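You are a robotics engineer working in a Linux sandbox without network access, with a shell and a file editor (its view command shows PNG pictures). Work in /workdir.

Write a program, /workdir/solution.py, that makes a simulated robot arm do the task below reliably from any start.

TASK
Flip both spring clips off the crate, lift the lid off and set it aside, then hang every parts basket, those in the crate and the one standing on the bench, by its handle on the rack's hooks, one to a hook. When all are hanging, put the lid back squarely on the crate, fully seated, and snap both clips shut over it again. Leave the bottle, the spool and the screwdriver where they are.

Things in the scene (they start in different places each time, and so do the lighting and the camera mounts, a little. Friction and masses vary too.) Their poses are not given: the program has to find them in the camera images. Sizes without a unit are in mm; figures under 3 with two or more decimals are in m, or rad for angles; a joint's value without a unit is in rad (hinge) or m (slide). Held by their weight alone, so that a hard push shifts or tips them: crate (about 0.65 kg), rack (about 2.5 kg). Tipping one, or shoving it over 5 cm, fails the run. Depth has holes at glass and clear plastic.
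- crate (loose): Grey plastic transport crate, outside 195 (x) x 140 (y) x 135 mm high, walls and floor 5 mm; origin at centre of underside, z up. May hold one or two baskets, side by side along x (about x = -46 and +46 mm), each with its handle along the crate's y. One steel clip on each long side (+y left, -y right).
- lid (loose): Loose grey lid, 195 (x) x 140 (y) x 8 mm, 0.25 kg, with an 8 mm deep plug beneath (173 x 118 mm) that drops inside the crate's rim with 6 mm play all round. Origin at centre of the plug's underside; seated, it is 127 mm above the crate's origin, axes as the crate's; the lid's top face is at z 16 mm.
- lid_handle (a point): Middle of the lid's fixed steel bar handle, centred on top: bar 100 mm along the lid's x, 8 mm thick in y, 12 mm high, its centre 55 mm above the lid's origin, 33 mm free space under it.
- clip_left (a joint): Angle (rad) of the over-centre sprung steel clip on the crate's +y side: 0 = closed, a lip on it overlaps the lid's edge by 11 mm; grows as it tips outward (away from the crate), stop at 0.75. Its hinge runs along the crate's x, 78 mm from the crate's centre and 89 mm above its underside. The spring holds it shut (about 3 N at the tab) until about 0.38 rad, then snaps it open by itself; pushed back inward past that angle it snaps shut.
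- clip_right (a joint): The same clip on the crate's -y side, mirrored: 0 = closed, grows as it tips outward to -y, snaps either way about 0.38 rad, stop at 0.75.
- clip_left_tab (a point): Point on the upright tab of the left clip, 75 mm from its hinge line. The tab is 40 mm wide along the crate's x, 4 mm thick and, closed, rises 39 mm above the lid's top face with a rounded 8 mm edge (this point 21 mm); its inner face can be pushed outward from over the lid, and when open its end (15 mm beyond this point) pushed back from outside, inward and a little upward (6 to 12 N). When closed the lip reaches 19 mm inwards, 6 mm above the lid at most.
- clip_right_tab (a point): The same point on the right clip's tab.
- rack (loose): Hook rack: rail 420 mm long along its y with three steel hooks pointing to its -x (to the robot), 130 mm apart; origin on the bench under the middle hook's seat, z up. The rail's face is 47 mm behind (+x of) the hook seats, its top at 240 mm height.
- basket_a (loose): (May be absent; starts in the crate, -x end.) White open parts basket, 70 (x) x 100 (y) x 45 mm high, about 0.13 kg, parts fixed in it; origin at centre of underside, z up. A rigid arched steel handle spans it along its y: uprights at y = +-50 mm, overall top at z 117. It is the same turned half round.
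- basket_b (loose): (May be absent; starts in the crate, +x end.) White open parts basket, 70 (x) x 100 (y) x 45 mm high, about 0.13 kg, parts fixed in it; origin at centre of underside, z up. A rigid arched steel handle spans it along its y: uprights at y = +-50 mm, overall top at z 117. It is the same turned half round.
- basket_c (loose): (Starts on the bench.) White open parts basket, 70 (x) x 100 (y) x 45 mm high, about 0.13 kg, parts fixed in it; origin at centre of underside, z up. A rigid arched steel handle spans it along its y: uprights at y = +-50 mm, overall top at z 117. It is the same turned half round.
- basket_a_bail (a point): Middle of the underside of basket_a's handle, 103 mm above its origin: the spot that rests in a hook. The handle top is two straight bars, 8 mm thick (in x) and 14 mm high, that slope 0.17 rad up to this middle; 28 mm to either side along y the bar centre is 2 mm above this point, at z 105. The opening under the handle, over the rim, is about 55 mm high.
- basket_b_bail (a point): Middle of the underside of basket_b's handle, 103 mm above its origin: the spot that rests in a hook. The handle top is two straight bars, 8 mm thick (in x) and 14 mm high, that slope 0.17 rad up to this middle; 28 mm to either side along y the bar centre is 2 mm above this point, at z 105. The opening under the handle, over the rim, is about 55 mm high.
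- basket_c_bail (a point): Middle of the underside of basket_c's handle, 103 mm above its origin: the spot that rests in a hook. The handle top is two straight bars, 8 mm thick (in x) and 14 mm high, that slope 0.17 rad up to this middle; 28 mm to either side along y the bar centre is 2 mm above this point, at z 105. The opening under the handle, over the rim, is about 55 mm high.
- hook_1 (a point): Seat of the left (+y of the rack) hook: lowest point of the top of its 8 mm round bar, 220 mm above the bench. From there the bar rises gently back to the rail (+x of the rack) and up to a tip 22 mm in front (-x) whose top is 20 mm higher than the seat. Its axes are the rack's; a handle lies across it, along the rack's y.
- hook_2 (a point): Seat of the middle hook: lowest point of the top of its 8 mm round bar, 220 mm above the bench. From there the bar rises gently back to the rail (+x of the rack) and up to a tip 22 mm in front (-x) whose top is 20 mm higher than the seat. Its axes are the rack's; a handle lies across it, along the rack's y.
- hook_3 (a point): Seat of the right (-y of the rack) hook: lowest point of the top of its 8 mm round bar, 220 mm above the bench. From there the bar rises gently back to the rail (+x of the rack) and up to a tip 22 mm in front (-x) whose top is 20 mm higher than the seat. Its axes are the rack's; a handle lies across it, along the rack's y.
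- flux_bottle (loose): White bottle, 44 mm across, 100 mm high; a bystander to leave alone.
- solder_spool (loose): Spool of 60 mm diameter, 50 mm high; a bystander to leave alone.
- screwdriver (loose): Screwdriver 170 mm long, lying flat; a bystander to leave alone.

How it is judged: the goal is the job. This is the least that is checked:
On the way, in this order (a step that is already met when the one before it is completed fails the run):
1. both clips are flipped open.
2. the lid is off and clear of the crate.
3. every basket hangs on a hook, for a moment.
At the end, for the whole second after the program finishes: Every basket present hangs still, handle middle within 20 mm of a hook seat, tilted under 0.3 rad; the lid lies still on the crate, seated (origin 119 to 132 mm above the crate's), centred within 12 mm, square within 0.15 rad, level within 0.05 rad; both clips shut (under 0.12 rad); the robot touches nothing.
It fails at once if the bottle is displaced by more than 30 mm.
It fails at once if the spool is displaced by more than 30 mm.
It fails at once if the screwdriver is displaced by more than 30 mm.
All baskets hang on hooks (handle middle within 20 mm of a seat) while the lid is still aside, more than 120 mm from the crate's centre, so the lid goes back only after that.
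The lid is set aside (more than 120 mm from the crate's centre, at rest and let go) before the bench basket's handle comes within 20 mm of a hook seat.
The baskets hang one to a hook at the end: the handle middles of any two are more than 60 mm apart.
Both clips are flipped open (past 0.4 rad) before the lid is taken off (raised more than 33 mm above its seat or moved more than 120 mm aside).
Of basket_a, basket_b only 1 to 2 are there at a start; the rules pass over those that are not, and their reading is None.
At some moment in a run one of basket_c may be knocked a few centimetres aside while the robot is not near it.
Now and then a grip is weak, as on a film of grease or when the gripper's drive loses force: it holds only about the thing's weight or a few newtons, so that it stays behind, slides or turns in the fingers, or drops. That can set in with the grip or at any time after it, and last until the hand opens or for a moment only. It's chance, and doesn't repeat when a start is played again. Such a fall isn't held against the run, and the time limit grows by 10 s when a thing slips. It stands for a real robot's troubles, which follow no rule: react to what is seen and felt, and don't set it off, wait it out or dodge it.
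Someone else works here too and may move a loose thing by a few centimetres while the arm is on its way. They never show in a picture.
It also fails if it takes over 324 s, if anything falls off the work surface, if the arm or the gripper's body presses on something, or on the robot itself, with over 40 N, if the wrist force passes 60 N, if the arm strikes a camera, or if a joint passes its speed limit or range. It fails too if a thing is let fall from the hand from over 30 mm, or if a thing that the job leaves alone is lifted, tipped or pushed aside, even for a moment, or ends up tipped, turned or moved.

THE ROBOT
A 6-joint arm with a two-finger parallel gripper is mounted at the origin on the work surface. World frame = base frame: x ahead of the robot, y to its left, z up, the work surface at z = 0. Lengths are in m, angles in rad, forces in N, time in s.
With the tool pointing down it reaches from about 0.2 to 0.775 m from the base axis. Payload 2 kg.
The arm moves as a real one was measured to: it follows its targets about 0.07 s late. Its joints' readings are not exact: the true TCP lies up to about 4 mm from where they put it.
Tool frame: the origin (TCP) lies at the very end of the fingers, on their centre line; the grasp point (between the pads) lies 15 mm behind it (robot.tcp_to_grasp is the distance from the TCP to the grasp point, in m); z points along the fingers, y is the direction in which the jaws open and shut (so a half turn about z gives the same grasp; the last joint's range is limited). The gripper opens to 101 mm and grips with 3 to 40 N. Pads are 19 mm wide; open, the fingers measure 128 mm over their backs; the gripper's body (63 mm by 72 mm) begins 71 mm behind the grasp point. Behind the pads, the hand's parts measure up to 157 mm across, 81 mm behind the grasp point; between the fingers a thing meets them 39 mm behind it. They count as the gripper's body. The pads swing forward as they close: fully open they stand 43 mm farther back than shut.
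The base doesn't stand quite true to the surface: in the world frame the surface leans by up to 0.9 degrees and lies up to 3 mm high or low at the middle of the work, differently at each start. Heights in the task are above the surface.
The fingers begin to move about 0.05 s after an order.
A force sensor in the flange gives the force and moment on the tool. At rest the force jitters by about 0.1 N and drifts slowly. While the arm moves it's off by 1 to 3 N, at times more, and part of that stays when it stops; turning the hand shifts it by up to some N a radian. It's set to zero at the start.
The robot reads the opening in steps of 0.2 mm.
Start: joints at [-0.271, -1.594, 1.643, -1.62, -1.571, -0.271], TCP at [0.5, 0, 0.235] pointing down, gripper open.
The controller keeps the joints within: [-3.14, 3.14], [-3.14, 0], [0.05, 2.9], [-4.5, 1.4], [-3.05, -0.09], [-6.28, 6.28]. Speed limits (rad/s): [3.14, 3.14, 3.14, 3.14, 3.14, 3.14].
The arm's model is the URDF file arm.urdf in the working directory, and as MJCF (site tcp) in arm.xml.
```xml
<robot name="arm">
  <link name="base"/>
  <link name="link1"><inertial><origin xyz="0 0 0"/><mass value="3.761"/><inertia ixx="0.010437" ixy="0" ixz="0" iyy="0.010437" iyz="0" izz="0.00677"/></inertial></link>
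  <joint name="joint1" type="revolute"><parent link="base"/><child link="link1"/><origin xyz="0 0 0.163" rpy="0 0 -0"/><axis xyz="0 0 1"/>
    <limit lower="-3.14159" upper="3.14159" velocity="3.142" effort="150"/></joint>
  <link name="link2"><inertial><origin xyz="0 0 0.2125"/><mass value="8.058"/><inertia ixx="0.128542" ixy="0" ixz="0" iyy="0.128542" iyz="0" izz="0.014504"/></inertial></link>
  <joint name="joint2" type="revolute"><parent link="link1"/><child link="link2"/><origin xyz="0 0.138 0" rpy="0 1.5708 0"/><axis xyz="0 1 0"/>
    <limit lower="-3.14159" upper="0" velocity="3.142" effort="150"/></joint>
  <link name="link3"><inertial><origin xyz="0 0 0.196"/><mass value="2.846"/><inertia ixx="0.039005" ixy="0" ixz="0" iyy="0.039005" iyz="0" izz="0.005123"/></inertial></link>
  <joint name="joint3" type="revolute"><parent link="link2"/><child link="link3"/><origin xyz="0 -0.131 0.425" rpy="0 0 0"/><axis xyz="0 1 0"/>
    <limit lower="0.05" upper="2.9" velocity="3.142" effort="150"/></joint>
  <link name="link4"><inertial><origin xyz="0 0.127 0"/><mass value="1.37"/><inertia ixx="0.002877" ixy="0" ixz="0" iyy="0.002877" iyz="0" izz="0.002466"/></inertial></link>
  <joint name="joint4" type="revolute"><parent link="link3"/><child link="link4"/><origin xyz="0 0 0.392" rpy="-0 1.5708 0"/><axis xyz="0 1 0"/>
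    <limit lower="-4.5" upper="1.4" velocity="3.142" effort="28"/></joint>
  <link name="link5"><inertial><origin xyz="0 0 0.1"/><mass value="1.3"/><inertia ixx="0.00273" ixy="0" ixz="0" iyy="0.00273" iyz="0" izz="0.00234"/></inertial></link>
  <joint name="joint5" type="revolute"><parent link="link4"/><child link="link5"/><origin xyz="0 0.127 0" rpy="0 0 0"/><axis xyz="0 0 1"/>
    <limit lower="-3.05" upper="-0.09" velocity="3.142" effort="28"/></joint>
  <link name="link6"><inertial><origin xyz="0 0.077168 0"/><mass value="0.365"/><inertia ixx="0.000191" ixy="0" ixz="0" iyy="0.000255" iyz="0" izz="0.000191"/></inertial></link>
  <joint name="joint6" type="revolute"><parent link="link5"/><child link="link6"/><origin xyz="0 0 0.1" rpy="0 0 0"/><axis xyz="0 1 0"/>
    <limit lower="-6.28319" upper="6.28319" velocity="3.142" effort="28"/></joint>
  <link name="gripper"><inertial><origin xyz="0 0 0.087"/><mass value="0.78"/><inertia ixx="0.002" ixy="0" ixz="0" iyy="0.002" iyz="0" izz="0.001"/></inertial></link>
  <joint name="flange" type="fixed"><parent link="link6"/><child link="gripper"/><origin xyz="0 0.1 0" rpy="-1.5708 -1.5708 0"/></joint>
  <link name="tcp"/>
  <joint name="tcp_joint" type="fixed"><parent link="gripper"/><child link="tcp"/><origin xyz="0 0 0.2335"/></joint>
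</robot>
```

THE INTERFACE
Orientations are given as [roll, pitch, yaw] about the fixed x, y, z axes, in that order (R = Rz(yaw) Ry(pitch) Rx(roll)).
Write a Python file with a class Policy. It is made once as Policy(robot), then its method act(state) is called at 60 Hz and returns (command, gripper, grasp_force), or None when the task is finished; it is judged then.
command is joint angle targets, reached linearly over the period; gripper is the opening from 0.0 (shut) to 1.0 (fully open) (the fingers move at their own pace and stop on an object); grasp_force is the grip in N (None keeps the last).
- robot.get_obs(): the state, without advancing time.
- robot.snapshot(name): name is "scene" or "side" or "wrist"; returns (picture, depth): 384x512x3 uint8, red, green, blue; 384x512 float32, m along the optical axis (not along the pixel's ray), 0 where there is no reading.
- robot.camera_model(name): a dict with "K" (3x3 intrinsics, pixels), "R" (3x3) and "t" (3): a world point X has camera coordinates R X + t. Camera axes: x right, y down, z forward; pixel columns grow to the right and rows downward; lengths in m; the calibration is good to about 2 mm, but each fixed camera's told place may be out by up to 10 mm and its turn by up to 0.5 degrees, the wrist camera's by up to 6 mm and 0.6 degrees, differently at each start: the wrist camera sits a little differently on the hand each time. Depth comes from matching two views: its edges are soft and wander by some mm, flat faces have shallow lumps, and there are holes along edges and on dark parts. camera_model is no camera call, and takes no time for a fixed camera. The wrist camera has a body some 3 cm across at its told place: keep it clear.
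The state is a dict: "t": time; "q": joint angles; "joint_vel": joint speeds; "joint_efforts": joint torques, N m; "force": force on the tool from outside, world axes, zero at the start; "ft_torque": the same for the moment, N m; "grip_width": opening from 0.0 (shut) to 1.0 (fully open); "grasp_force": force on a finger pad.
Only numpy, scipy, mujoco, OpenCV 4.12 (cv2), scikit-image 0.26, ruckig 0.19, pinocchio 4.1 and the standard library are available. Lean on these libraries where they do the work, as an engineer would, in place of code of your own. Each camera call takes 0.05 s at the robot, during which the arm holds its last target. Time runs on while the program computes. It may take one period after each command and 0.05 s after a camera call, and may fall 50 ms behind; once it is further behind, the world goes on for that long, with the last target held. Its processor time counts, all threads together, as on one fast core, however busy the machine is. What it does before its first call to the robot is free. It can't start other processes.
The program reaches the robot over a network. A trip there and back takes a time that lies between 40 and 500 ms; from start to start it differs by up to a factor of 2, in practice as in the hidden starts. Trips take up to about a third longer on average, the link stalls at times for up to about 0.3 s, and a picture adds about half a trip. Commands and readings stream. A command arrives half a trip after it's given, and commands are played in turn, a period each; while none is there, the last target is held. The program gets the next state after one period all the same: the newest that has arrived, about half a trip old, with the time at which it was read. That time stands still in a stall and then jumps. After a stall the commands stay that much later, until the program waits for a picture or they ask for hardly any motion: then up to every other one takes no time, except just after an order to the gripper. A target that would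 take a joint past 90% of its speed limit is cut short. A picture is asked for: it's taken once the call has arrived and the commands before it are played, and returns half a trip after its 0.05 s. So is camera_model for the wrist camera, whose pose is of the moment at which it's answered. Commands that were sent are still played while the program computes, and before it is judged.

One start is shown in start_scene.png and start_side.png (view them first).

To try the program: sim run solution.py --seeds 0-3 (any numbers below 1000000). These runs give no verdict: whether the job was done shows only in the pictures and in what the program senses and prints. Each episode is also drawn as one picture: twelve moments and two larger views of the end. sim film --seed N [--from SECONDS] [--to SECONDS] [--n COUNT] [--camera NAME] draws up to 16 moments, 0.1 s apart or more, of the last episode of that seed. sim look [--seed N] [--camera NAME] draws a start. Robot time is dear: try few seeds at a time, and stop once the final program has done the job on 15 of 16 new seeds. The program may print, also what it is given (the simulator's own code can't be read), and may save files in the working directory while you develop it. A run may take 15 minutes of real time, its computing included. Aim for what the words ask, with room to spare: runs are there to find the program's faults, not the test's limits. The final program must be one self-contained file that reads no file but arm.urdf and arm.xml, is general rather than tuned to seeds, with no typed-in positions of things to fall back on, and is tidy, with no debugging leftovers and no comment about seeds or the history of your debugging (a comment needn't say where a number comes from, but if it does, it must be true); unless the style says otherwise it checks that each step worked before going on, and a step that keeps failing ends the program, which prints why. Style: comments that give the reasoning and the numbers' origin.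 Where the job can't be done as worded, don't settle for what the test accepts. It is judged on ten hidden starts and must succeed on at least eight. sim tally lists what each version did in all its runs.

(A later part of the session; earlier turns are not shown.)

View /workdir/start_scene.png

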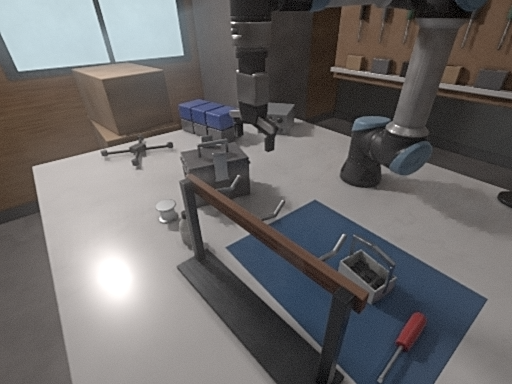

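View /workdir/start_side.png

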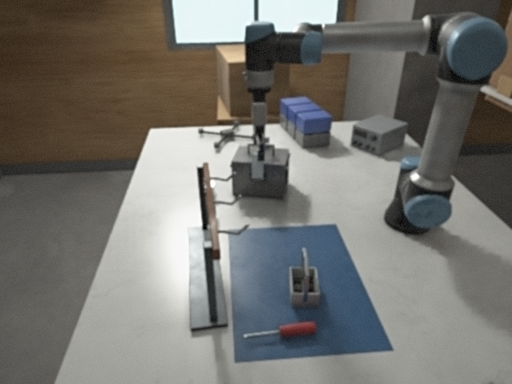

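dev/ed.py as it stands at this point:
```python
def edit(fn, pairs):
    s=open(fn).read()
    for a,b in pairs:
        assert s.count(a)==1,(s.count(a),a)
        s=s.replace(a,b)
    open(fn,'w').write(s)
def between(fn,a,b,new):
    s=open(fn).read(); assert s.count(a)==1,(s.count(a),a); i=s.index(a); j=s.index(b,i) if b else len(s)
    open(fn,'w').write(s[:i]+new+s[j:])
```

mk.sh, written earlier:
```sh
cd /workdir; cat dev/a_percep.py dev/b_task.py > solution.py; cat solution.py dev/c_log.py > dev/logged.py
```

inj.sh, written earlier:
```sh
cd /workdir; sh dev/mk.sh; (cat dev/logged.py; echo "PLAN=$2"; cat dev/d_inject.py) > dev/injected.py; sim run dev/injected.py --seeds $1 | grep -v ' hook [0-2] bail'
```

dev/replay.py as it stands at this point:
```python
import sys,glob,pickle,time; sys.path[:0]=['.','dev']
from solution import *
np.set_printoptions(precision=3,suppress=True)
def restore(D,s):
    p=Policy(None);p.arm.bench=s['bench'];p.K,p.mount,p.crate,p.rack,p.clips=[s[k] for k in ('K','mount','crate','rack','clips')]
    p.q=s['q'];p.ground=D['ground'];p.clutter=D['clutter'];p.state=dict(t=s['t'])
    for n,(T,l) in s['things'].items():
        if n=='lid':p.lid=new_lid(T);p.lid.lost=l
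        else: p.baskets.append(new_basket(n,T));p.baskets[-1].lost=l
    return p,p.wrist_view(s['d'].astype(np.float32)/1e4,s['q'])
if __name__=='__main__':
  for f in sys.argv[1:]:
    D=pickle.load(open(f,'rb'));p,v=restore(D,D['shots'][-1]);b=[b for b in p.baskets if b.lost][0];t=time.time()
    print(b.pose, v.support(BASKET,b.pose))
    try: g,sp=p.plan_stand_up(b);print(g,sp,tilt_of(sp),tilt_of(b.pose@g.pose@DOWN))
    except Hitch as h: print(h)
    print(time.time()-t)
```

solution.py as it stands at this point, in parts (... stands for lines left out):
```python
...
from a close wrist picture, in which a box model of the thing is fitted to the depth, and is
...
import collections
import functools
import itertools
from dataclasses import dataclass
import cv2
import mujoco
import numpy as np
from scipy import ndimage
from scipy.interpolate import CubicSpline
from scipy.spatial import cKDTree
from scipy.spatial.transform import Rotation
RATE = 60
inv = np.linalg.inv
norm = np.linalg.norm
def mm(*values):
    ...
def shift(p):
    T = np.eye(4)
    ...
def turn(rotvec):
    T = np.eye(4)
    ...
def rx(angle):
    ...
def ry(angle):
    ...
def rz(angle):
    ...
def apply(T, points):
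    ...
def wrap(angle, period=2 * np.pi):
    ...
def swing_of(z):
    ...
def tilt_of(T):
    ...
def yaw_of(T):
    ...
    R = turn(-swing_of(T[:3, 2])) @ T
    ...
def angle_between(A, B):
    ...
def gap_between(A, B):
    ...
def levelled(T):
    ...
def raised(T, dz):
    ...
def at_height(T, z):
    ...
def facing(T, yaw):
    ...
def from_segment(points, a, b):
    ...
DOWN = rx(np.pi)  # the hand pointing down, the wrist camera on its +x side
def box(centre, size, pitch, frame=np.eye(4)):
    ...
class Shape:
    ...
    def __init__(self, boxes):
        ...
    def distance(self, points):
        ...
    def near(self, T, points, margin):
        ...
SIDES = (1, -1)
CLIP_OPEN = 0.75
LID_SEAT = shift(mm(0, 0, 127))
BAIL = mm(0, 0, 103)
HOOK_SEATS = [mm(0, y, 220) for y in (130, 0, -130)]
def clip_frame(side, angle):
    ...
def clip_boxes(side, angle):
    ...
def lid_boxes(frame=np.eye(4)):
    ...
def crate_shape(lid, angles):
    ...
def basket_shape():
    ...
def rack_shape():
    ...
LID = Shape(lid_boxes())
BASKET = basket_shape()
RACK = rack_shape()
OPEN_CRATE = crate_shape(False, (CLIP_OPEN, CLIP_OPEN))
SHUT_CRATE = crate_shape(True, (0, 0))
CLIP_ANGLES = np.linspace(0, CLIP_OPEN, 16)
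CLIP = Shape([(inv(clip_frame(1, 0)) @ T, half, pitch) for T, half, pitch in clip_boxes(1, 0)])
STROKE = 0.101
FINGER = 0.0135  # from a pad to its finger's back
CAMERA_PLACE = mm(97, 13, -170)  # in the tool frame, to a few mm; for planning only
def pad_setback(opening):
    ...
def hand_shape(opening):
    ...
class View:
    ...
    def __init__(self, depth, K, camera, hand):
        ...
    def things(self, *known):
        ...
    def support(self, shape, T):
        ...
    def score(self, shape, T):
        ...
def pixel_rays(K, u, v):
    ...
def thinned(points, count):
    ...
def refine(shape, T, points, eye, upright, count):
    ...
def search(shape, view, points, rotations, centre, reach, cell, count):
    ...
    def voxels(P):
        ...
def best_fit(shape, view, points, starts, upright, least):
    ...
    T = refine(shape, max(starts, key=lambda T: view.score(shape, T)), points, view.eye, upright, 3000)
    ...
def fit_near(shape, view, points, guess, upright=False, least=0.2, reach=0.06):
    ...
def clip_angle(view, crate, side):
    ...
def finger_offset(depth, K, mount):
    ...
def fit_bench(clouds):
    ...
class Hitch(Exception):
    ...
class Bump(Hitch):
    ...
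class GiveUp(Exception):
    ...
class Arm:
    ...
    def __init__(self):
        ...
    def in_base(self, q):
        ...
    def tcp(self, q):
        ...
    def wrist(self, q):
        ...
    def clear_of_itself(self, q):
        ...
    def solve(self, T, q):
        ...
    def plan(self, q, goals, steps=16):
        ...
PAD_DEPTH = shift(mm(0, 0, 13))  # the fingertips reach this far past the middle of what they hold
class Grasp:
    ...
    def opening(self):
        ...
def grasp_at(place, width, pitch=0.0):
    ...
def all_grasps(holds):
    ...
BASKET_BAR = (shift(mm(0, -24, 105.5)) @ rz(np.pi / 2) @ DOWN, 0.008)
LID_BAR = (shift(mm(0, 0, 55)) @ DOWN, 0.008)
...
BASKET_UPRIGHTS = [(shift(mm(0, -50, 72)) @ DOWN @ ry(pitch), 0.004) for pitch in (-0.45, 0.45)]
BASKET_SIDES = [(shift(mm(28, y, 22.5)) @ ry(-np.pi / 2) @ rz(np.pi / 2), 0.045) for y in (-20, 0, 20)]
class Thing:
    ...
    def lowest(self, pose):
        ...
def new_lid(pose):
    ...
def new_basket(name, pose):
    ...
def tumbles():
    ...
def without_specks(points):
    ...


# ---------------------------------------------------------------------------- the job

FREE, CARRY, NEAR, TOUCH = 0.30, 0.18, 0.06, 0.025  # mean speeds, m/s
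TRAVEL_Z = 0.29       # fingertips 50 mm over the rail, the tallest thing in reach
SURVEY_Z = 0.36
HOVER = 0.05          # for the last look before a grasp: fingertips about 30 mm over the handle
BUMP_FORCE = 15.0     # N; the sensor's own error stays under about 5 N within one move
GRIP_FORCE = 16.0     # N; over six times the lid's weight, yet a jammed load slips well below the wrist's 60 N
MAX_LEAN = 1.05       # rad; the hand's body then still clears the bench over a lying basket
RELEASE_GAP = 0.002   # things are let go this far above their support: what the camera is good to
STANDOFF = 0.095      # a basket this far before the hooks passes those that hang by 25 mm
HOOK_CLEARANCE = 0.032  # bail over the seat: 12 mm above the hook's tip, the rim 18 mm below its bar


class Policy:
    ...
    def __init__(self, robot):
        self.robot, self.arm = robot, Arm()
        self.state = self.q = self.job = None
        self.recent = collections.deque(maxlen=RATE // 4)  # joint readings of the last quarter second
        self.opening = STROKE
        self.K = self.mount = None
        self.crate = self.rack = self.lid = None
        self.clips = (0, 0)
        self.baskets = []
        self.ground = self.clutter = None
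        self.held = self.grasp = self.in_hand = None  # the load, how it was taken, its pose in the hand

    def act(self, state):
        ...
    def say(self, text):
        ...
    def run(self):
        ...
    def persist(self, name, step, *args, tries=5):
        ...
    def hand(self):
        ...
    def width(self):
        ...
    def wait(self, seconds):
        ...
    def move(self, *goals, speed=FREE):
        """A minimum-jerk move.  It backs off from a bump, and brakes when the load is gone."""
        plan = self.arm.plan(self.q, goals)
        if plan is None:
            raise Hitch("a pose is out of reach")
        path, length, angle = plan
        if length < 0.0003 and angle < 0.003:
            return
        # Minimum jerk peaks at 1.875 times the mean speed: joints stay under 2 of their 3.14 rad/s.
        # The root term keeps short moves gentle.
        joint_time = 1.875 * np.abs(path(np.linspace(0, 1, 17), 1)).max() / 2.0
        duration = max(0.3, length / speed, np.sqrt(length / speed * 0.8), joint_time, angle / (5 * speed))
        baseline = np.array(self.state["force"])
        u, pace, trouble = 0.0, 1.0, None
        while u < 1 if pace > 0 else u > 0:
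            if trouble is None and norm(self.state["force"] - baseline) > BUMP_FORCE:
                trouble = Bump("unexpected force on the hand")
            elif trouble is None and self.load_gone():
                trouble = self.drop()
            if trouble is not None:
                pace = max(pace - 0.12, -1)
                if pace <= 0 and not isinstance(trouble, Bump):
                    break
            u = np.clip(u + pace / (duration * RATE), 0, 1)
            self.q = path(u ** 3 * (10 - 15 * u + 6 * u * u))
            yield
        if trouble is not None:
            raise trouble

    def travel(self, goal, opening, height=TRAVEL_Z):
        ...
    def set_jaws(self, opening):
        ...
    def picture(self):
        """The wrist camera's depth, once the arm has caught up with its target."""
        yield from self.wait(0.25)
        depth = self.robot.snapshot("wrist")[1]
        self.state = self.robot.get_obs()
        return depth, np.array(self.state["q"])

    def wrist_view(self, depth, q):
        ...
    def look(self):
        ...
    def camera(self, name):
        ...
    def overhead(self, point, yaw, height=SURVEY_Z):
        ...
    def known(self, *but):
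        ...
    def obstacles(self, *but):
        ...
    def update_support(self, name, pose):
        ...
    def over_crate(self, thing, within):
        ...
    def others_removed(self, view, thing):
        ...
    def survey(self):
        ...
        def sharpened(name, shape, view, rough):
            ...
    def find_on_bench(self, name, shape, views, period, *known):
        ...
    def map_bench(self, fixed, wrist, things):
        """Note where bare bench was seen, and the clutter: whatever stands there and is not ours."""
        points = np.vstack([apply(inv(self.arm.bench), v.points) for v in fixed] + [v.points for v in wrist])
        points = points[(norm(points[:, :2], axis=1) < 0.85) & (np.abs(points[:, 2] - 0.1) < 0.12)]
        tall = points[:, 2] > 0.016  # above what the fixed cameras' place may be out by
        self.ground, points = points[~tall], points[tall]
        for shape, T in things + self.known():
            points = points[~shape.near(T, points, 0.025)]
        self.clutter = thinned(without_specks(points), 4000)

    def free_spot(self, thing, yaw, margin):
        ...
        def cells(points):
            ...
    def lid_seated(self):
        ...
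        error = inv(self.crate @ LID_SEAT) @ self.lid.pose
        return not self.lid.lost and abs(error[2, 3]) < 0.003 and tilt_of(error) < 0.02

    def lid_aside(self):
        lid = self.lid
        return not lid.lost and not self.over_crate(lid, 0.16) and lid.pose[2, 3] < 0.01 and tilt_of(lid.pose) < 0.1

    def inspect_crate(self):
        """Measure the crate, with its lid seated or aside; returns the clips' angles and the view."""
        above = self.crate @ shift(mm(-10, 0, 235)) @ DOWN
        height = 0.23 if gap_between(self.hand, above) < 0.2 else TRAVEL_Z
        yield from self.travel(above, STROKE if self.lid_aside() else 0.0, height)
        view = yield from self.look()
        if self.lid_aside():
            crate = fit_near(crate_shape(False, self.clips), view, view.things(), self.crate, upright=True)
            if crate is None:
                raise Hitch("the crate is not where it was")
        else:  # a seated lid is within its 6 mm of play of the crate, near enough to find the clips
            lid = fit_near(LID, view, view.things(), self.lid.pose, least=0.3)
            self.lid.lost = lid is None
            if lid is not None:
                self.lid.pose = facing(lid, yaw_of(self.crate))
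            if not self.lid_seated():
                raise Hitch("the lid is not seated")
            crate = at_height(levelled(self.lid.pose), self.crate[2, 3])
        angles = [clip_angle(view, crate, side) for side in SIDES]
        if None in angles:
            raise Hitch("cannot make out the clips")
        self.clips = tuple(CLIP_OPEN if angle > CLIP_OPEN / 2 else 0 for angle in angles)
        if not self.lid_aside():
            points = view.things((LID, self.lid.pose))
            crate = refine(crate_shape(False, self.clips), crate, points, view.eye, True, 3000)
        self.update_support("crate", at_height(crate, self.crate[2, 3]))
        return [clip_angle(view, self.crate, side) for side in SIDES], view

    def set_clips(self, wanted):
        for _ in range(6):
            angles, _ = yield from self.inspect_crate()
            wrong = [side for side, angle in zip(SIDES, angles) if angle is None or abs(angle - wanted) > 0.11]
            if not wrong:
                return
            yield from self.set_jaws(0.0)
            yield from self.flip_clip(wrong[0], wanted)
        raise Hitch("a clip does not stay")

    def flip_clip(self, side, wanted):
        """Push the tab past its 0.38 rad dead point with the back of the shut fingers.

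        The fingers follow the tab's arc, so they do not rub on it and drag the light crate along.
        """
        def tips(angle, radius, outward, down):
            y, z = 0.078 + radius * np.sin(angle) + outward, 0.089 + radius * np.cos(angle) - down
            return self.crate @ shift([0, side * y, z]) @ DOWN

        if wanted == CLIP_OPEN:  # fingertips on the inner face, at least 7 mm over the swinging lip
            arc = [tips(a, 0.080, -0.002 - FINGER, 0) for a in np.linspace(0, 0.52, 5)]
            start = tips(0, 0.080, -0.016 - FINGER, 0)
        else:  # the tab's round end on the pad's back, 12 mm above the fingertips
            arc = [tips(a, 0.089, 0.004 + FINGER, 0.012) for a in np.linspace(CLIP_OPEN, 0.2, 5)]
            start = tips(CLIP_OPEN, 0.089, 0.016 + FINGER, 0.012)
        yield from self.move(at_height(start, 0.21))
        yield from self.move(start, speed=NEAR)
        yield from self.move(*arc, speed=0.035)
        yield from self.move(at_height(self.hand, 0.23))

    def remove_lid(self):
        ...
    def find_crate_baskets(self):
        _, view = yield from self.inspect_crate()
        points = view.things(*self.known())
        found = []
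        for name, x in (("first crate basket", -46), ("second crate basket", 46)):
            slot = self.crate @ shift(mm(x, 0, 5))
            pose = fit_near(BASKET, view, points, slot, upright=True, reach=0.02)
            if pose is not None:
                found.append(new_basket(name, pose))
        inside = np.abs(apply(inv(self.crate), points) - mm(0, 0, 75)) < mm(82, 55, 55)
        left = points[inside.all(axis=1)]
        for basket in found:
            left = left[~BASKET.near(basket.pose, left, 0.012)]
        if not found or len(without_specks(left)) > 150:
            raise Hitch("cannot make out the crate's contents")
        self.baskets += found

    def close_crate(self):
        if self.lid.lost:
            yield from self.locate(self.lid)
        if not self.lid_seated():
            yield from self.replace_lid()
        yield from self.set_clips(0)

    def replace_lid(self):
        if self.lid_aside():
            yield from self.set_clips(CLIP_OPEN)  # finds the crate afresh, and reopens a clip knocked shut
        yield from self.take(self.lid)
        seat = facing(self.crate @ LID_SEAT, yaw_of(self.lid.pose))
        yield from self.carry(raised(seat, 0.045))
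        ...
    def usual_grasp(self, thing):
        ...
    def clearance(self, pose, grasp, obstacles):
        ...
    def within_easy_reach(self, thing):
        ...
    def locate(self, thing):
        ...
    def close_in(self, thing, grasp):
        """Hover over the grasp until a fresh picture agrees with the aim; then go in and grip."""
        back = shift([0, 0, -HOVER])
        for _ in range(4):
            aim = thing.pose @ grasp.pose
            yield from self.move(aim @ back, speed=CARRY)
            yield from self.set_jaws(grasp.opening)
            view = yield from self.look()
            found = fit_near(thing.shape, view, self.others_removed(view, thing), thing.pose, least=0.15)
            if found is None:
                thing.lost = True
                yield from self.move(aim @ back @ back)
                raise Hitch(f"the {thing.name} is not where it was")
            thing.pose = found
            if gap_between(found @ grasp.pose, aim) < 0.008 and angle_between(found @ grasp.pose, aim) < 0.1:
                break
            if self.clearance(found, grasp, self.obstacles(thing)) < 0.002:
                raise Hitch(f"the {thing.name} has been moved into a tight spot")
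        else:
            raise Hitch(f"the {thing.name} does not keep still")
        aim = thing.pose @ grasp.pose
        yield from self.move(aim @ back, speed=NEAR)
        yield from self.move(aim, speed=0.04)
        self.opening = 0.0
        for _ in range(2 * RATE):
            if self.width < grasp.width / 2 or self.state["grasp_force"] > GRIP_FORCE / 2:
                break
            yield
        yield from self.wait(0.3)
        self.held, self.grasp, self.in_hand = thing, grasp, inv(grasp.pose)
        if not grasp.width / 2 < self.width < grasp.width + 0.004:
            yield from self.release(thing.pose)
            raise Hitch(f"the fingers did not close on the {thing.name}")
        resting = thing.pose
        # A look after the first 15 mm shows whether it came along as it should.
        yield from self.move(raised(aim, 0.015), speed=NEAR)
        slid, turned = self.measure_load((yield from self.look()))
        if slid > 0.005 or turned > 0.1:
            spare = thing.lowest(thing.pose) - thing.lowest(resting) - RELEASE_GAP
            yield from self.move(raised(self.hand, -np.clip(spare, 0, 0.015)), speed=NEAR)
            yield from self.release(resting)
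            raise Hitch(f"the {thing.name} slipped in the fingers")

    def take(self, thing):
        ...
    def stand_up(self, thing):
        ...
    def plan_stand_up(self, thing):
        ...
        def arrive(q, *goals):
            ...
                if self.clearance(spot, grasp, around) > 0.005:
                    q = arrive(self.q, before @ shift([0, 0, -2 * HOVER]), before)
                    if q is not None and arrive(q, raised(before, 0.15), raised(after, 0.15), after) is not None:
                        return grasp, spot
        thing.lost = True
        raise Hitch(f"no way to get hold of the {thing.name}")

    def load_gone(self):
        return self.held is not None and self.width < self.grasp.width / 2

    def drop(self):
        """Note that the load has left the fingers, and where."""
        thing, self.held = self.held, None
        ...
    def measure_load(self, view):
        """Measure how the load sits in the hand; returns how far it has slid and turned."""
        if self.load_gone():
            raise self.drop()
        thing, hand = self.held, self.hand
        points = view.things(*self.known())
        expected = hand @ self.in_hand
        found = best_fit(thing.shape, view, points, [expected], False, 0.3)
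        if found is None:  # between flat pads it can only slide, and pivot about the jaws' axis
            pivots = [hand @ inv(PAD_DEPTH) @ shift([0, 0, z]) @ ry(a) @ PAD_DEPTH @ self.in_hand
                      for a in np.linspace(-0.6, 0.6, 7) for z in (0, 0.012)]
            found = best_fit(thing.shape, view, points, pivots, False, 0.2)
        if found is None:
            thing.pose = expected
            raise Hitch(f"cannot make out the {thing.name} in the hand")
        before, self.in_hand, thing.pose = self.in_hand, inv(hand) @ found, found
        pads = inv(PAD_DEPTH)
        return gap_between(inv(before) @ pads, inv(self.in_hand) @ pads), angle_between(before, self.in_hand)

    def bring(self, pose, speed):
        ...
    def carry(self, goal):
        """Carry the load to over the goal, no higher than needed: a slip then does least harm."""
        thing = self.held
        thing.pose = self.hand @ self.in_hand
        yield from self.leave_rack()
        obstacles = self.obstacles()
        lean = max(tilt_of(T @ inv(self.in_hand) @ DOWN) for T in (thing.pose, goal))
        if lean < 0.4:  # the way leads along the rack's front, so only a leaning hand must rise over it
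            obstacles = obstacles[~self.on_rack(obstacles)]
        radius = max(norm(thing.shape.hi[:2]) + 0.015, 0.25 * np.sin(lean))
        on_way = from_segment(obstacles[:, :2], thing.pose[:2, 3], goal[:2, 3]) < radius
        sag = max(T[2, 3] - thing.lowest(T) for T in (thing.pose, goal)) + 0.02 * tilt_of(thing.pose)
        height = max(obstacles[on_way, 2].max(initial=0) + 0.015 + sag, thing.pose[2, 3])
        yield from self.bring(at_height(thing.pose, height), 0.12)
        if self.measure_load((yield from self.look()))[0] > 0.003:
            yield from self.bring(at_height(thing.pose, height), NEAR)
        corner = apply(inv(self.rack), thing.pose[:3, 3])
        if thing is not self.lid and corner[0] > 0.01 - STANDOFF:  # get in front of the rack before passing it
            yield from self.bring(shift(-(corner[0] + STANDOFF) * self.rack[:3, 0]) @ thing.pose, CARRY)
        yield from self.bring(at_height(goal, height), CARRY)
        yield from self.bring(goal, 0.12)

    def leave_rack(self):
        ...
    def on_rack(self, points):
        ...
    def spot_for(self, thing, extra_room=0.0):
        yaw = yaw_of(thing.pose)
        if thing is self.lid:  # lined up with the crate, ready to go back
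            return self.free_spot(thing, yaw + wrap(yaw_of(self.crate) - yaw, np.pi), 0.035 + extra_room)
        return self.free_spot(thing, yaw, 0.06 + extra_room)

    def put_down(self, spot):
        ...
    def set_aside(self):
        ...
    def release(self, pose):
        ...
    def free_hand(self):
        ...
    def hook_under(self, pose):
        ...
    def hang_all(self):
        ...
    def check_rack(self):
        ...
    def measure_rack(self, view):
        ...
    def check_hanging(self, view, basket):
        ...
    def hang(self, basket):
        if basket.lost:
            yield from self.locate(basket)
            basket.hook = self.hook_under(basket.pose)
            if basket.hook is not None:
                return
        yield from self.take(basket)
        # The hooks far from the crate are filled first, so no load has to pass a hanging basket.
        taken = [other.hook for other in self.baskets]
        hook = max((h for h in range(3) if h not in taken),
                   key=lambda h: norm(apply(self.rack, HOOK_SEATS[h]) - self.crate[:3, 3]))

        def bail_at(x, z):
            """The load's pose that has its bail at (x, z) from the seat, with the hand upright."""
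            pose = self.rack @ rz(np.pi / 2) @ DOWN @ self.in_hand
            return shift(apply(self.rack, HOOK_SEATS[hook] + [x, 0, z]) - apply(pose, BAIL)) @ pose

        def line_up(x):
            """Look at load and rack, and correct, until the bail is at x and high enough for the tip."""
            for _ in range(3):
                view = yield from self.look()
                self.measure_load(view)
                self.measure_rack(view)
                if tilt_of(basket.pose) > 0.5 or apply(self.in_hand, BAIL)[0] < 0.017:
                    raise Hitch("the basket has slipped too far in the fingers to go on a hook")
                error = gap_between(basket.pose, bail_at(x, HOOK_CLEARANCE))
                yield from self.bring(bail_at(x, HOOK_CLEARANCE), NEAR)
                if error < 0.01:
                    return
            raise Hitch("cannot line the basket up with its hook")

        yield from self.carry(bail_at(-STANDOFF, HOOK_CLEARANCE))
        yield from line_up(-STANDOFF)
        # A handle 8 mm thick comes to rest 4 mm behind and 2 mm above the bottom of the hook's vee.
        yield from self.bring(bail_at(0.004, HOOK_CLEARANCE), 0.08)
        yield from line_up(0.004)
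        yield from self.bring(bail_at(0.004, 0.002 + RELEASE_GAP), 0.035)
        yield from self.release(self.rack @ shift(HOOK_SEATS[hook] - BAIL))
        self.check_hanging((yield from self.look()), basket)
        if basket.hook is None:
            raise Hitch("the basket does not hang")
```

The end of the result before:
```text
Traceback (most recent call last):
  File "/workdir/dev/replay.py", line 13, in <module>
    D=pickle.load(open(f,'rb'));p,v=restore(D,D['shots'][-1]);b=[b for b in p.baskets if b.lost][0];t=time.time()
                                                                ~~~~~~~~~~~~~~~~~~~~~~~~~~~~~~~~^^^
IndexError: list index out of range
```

```bash
cd /workdir; sed -i 's/\[b for b in p.baskets if b.lost\]\[0\]/max(p.baskets,key=lambda b:tilt_of(b.pose))/' dev/replay.py; OMP_NUM_THREADS=1 python dev/replay.py data/run_*
```

```text
[[ 0.404 -0.542  0.737  0.602]
 [ 0.155  0.834  0.529  0.269]
 [-0.902 -0.1    0.421  0.036]
 [ 0.     0.     0.     1.   ]] (np.float64(0.5634005763688761), np.float64(0.001440922190201729))
Grasp(pose=array([[ 0.   , -0.   ,  1.   , -0.008],
       [ 1.   ,  0.   , -0.   ,  0.   ],
       [-0.   ,  1.   ,  0.   ,  0.023],
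       [ 0.   ,  0.   ,  0.   ,  1.   ]]), width=0.045) [[ 0.73  -0.506  0.459  0.49 ]
 [ 0.389  0.86   0.329  0.25 ]
 [-0.561 -0.062  0.825  0.021]
 [ 0.     0.     0.     1.   ]] 0.6000000000000001 0.4473927594067572
0.36995863914489746
[[ 0.296  0.333  0.895  0.462]
 [-0.109  0.943 -0.314 -0.207]
 [-0.949 -0.005  0.316  0.037]
 [ 0.     0.     0.     1.   ]] (np.float64(0.41042345276872966), np.float64(0.0016286644951140066))
Grasp(pose=array([[-0.296,  0.   ,  0.955, -0.008],
       [-0.955, -0.   , -0.296, -0.026],
       [ 0.   , -1.   ,  0.   ,  0.023],
       [ 0.   ,  0.   ,  0.   ,  1.   ]]), width=0.045) [[ 0.296  0.333  0.895  0.41 ]
 [-0.109  0.943 -0.314 -0.01 ]
 [-0.949 -0.005  0.316  0.033]
 [ 0.     0.     0.     1.   ]] 1.2497042497723423 0.43913562498051845
0.3467426300048828
```

```bash
cd /workdir; rm data/run_*
sh dev/inj.sh 11 '["\"bench\" in name and rx>-.04 and z>.13","\"crate\" in name and cy>.10","\"crate\" in name and rx>-.015 and ry>-.2 and z>.13","name==\"lid\" and hung>1 and d<.14"]'
sh dev/inj.sh 15 '["\"crate\" in name and z>.12", "\"crate\" in name and cy>.16 and z>.15", "name==\"lid\" and hung>1 and d<.11"]'
```

```text
seed 11: ran (190.34 s, 9.43 s of it while the program computed)
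  peaks (forces smoothed over 0.04 s; joint_speed as a share of its limit): {'wrist_N': 6.55, 'joint_speed': 0.63}; upsets: ['basket_c knocked at 26.5 s']
  printed:
    [  7.6 s] survey: ok
    [ 18.4 s] open the clips: ok
    [ 32.2 s] set the lid aside: ok
    [ 33.6 s] look into the crate: ok
    [ 46.4 s] >>> INJECT "bench" in name and rx>-.04 and z>.13
    [ 47.7 s] hang the bench basket: the bench basket slipped out of the fingers
    [ 51.8 s] the bench basket lies awkwardly (tilt 1.04 rad): standing it up
    [ 89.7 s] hang the bench basket: ok
    [ 99.5 s] >>> INJECT "crate" in name and cy>.10
    [100.5 s] hang the second crate basket: the second crate basket slipped out of the fingers
    [109.7 s]    load slid 1.1 turned 0.084
    [115.2 s] >>> INJECT "crate" in name and rx>-.015 and ry>-.2 and z>.13
    [116.3 s] hang the second crate basket: the second crate basket slipped out of the fingers
    [118.8 s] hang the second crate basket: ok
    [120.6 s] look over the rack: ok
    [132.8 s] >>> INJECT name=="lid" and hung>1 and d<.14
    [133.6 s] close the crate: the lid slipped out of the fingers
    [137.5 s] the lid lies awkwardly (tilt 1.05 rad): standing it up
    [146.9 s]    load slid 1.7 turned 0.009
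    [149.0 s]    load slid 2.4 turned 0.070
    [152.8 s]    load slid 1.7 turned 0.007
    [185.4 s] close the crate: ok
    [188.6 s] look over the rack: ok
    [188.6 s] done: 2 baskets hang, the lid is seated and both clips are shut
    /workdir/data/run_2215443.pkl
seed 11 drawn, picture: /workdir/pics/film_21_11.png
1 run
seed 15: ran (171.78 s, 8.82 s of it while the program computed)
  peaks (forces smoothed over 0.04 s; joint_speed as a share of its limit): {'wrist_N': 6.01, 'joint_speed': 0.63}; upsets: ['basket_c knocked at 27.8 s']
  printed:
    [  7.6 s] survey: ok
    [ 18.5 s] open the clips: ok
    [ 23.0 s]    load slid 7.2 turned 0.005
    [ 24.6 s] set the lid aside: the lid slipped in the fingers
    [ 37.6 s] set the lid aside: ok
    [ 39.0 s] look into the crate: ok
    [ 56.2 s] hang the bench basket: ok
    [ 63.9 s] >>> INJECT "crate" in name and z>.12
    [ 65.1 s] hang the first crate basket: the first crate basket slipped out of the fingers
    [ 69.1 s] the first crate basket lies awkwardly (tilt 1.34 rad): standing it up
    [ 79.2 s] >>> INJECT "crate" in name and cy>.16 and z>.15
    [ 81.6 s]    load slid 4.8 turned 0.403
    [ 88.8 s] hang the first crate basket: the first crate basket did not stay upright
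    [ 90.5 s] the first crate basket lies awkwardly (tilt 1.57 rad): standing it up
    [101.0 s]    load slid 2.6 turned 0.187
    [125.2 s] hang the first crate basket: ok
    [127.7 s] look over the rack: ok
    [139.6 s] >>> INJECT name=="lid" and hung>1 and d<.11
    [140.5 s] close the crate: the lid slipped out of the fingers
    [167.0 s] close the crate: ok
    [170.0 s] look over the rack: ok
    [170.0 s] done: 2 baskets hang, the lid is seated and both clips are shut
    /workdir/data/run_2217772.pkl
seed 15 drawn, picture: /workdir/pics/film_22_15.png
1 run
```

```bash
cd /workdir; python - <<'E'
import sys; sys.path.insert(0,'dev')
from ed import *
f='dev/b_task.py'
edit(f,[
("BUMP_FORCE = 15.0     # N; the sensor's own error stays under about 5 N within one move\n",
 "BUMP_FORCE = 15.0     # N; twice what shutting a clip was seen to take\nTURN_DRIFT = 6.0      # N per rad of turning the hand; the sensor was seen to shift by about 4\n"),
("""        baseline = np.array(self.state["force"])
""","""        # The move may begin in contact, so the force at the last picture is a second baseline.
        baselines = np.array([self.state["force"], self.free_force])
        limit = BUMP_FORCE + TURN_DRIFT * angle
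"""),
("""norm(self.state["force"] - baseline) > BUMP_FORCE""","""norm(baselines - self.state["force"], axis=1).min() > limit"""),
("""        self.state = self.robot.get_obs()
""","""        self.state = self.robot.get_obs()
        self.free_force = np.array(self.state["force"])
"""),
("        self.opening = STROKE\n        self.K","        self.free_force = np.zeros(3)\n        self.opening = STROKE\n        self.K"),
("""        yield from self.move(at_height(start, 0.21))
""","""        yield from self.move(at_height(start, 0.21))
        view = yield from self.look()
        seen, through = view.support(CLIP, self.crate @ clip_frame(side, CLIP_OPEN - wanted))
        if through > 0.4 * seen:
            raise Hitch("the clip has moved")
"""),
('(("first crate basket", -46), ("second crate basket", 46))','(("near crate basket", -46), ("far crate basket", 46))'),
("if not grasp.width / 2 < self.width < grasp.width + 0.004:","if self.load_gone() or self.width > grasp.width + 0.004 or not self.gripping():"),
('self.width < grasp.width / 2 or self.state["grasp_force"] > GRIP_FORCE / 2:','self.width < grasp.width / 2 or self.gripping():'),
('did not close on the {thing.name}','did not close firmly on the {thing.name}'),
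("if slid > 0.005 or turned > 0.1:","if slid > 0.005 or turned > 0.1 or not self.gripping():"),
("    def load_gone(self):",'''    def gripping(self):
        return self.state["grasp_force"] > GRIP_FORCE / 2

    def load_gone(self):'''),
("np.linspace(-0.6, 0.6, 7) for z","np.linspace(-1.2, 1.2, 13) for z"),
("""        expected = hand @ self.in_hand
""","""        if np.sum(norm(points - hand[:3, 3], axis=1) < 0.06) < 30:
            raise self.drop()
        expected = hand @ self.in_hand
"""),
("obstacles[on_way, 2].max(initial=0) + 0.015","obstacles[on_way, 2].max(initial=CLUTTER_Z) + 0.015"),
("0.035 + extra_room","0.04 + extra_room"),
("        tall = points[:, 2] > 0.016  # above what the fixed cameras' place may be out by\n","        tall = points[:, 2] > CLUTTER_Z\n"),
("self.ground, points = points[~tall], points[tall]","self.ground, points = points[~tall], np.vstack([points[tall]] + [view.things() for view in wrist])"),
("HOVER = 0.05 ","CLUTTER_Z = 0.016     # lower things are lost in the fixed cameras' 10 mm and 0.5 degrees of error\nHOVER = 0.05 "),
])
between(f,"        # The hooks far from the crate","\n        def bail_at",'''        # The hooks nearest the crate are used, the farthest of them first, so that the ways are
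        # short and no load has to pass a hanging basket.
        hooks = np.argsort(norm(apply(self.rack, np.array(HOOK_SEATS)) - self.crate[:3, 3], axis=1))
        taken = [other.hook for other in self.baskets]
        hook = [h for h in hooks[:len(self.baskets)] if h not in taken][-1]
''')
E
sh dev/mk.sh; cat > dev/t3.py <<'E'
from replay import *
rng=np.random.default_rng(1)
def pert(T,r=.04,a=.2):
    th=rng.uniform(0,7);return shift(T[:3,3]+r*np.array([np.cos(th),np.sin(th),0]))@rz(rng.uniform(-a,a))@shift(-T[:3,3])@T
for f in sys.argv[1:]:
    D=pickle.load(open(f,'rb'))
    for s in D['shots']:
        w=s['where']
        if s['n']!='wrist' or s['crate'] is None or 'survey' in w: continue
        p,v=restore(D,s);k=w[2]
        if k=='replace_lid': sh,pts,g,kw=OPEN_CRATE,v.things((LID,p.hand@s['in_hand'])),p.crate,dict(upright=True,least=.02)
        elif k=='line_up':
            if s['held'] is None: continue
            sh,pts,g,kw=RACK,v.things((BASKET,p.hand@s['in_hand']),*[(BASKET,b.pose) for b in p.baskets]),p.rack,dict(upright=True,least=.1,reach=.055)
        elif k=='inspect_crate' and p.lid_aside(): sh,pts,g,kw=OPEN_CRATE,v.things(),p.crate,dict(upright=True)
        elif k=='inspect_crate': sh,pts,g,kw=LID,v.things(),p.lid.pose,dict(least=.3)
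        elif k=='close_in' and not s['held']:
            b=min([p.lid]+p.baskets,key=lambda b:gap_between(b.pose@b.grasp.pose,p.hand));sh,pts,g,kw=b.shape,v.things(*p.known(b)),b.pose,dict(least=.15)
        else: continue
        ref=fit_near(sh,v,pts,g,**kw)
        if ref is None: print(s['t'],k,'NONE');continue
        e=[]
        for i in range(6):
            T=fit_near(sh,v,pts,pert(ref),**kw);e.append(-1 if T is None else round(gap_between(T,ref)*1e3+angle_between(T,ref)*80,1))
        print('%.0f'%s['t'],k,np.array(v.support(sh,ref)),np.array(e))
E
OMP_NUM_THREADS=1 python dev/t3.py data/run_*
```

View /workdir/pics/film_21_11.png

```text
10 inspect_crate [0.788 0.   ] [0.  0.2 0.2 0.2 0.2 0.3]
14 inspect_crate [0.801 0.   ] [0.  0.  0.  0.  0.  0.6]
18 inspect_crate [0.805 0.   ] [0. 0. 0. 0. 0. 0.]
20 close_in [0.828 0.   ] [0. 0. 0. 0. 0. 0.]
34 inspect_crate [0.901 0.013] [0.  0.1 0.  0.  0.  0. ]
37 close_in [0.83 0.  ] [0. 0. 0. 0. 0. 0.]
38 close_in [0.784 0.004] [0.  0.  0.1 0.  0.  0.1]
45 line_up [0.531 0.007] [0. 0. 0. 0. 0. 0.]
48 line_up [0.325 0.011] [0.1 0.1 0.1 0.1 0.1 0.1]
56 close_in [0.627 0.   ] [0. 0. 0. 0. 0. 0.]
78 close_in [0.795 0.   ] [0. 0. 0. 0. 0. 0.]
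85 line_up [0.533 0.016] [0. 0. 0. 0. 0. 0.]
87 line_up [0.283 0.007] [0. 0. 0. 0. 0. 0.]
93 close_in [0.745 0.061] [0. 0. 0. 0. 0. 0.]
106 close_in [0.752 0.058] [0. 0. 0. 0. 0. 0.]
114 line_up [0.546 0.019] [0. 0. 0. 0. 0. 0.]
116 line_up [0.323 0.011] [0. 0. 0. 0. 0. 0.]
124 inspect_crate [0.927 0.009] [0. 0. 0. 0. 0. 0.]
127 close_in [0.832 0.   ] [0. 0. 0. 0. 0. 0.]
143 close_in [0.768 0.   ] [0. 0. 0. 0. 0. 0.]
161 close_in [0.835 0.   ] [0. 0. 0. 0. 0. 0.]
169 replace_lid [0.412 0.004] [0.  0.  0.  0.  0.  0.4]
170 replace_lid [0.423 0.001] [0.  0.  2.5 0.  0.  0. ]
175 inspect_crate [0.808 0.   ] [0. 0. 0. 0. 0. 0.]
180 inspect_crate [0.801 0.   ] [0.  0.  0.2 0.  0.  0.2]
185 inspect_crate [0.791 0.   ] [0.  0.  0.  0.4 0.  0.1]
10 inspect_crate [0.731 0.   ] [0.4 0.  0.1 0.  0.  0.1]
14 inspect_crate [0.737 0.   ] [0.5 0.5 0.1 0.5 0.1 0.5]
18 inspect_crate [0.744 0.   ] [0. 0. 0. 0. 0. 0.]
20 close_in [0.815 0.   ] [0. 0. 0. 0. 0. 0.]
25 close_in [0.822 0.   ] [0. 0. 0. 0. 0. 0.]
39 inspect_crate [0.843 0.002] [0.1 0.  0.  0.  0.  0. ]
43 close_in [0.744 0.   ] [0. 0. 0. 0. 0. 0.]
44 close_in [0.788 0.   ] [0. 0. 0. 0. 0. 0.]
51 line_up [0.539 0.016] [0. 0. 0. 0. 0. 0.]
53 line_up [0.277 0.002] [0. 0. 0. 0. 0. 0.]
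60 close_in [0.791 0.   ] [0. 0. 0. 0. 0. 0.]
73 close_in [0.685 0.   ] [0. 0. 0. 0. 0. 0.]
95 close_in [0.479 0.   ] [0. 0. 0. 0. 0. 0.]
112 close_in [0.788 0.   ] [0. 0. 0. 0. 0. 0.]
120 line_up [0.527 0.018] [0. 0. 0. 0. 0. 0.]
122 line_up [0.258 0.011] [0. 0. 0. 0. 0. 0.]
131 inspect_crate [0.887 0.003] [0. 0. 0. 0. 0. 0.]
134 close_in [0.811 0.   ] [0. 0. 0. 0. 0. 0.]
145 close_in [0.815 0.   ] [0. 0. 0. 0. 0. 0.]
151 replace_lid [0.381 0.007] [0. 0. 0. 0. 0. 0.]
152 replace_lid [0.376 0.   ] [0. 0. 0. 0. 0. 0.]
156 inspect_crate [0.788 0.   ] [0. 0. 0. 0. 0. 0.]
162 inspect_crate [0.744 0.   ] [0.3 0.  0.1 0.  0.1 0.3]
167 inspect_crate [0.771 0.   ] [0.  0.  0.4 0.  0.  0. ]
```

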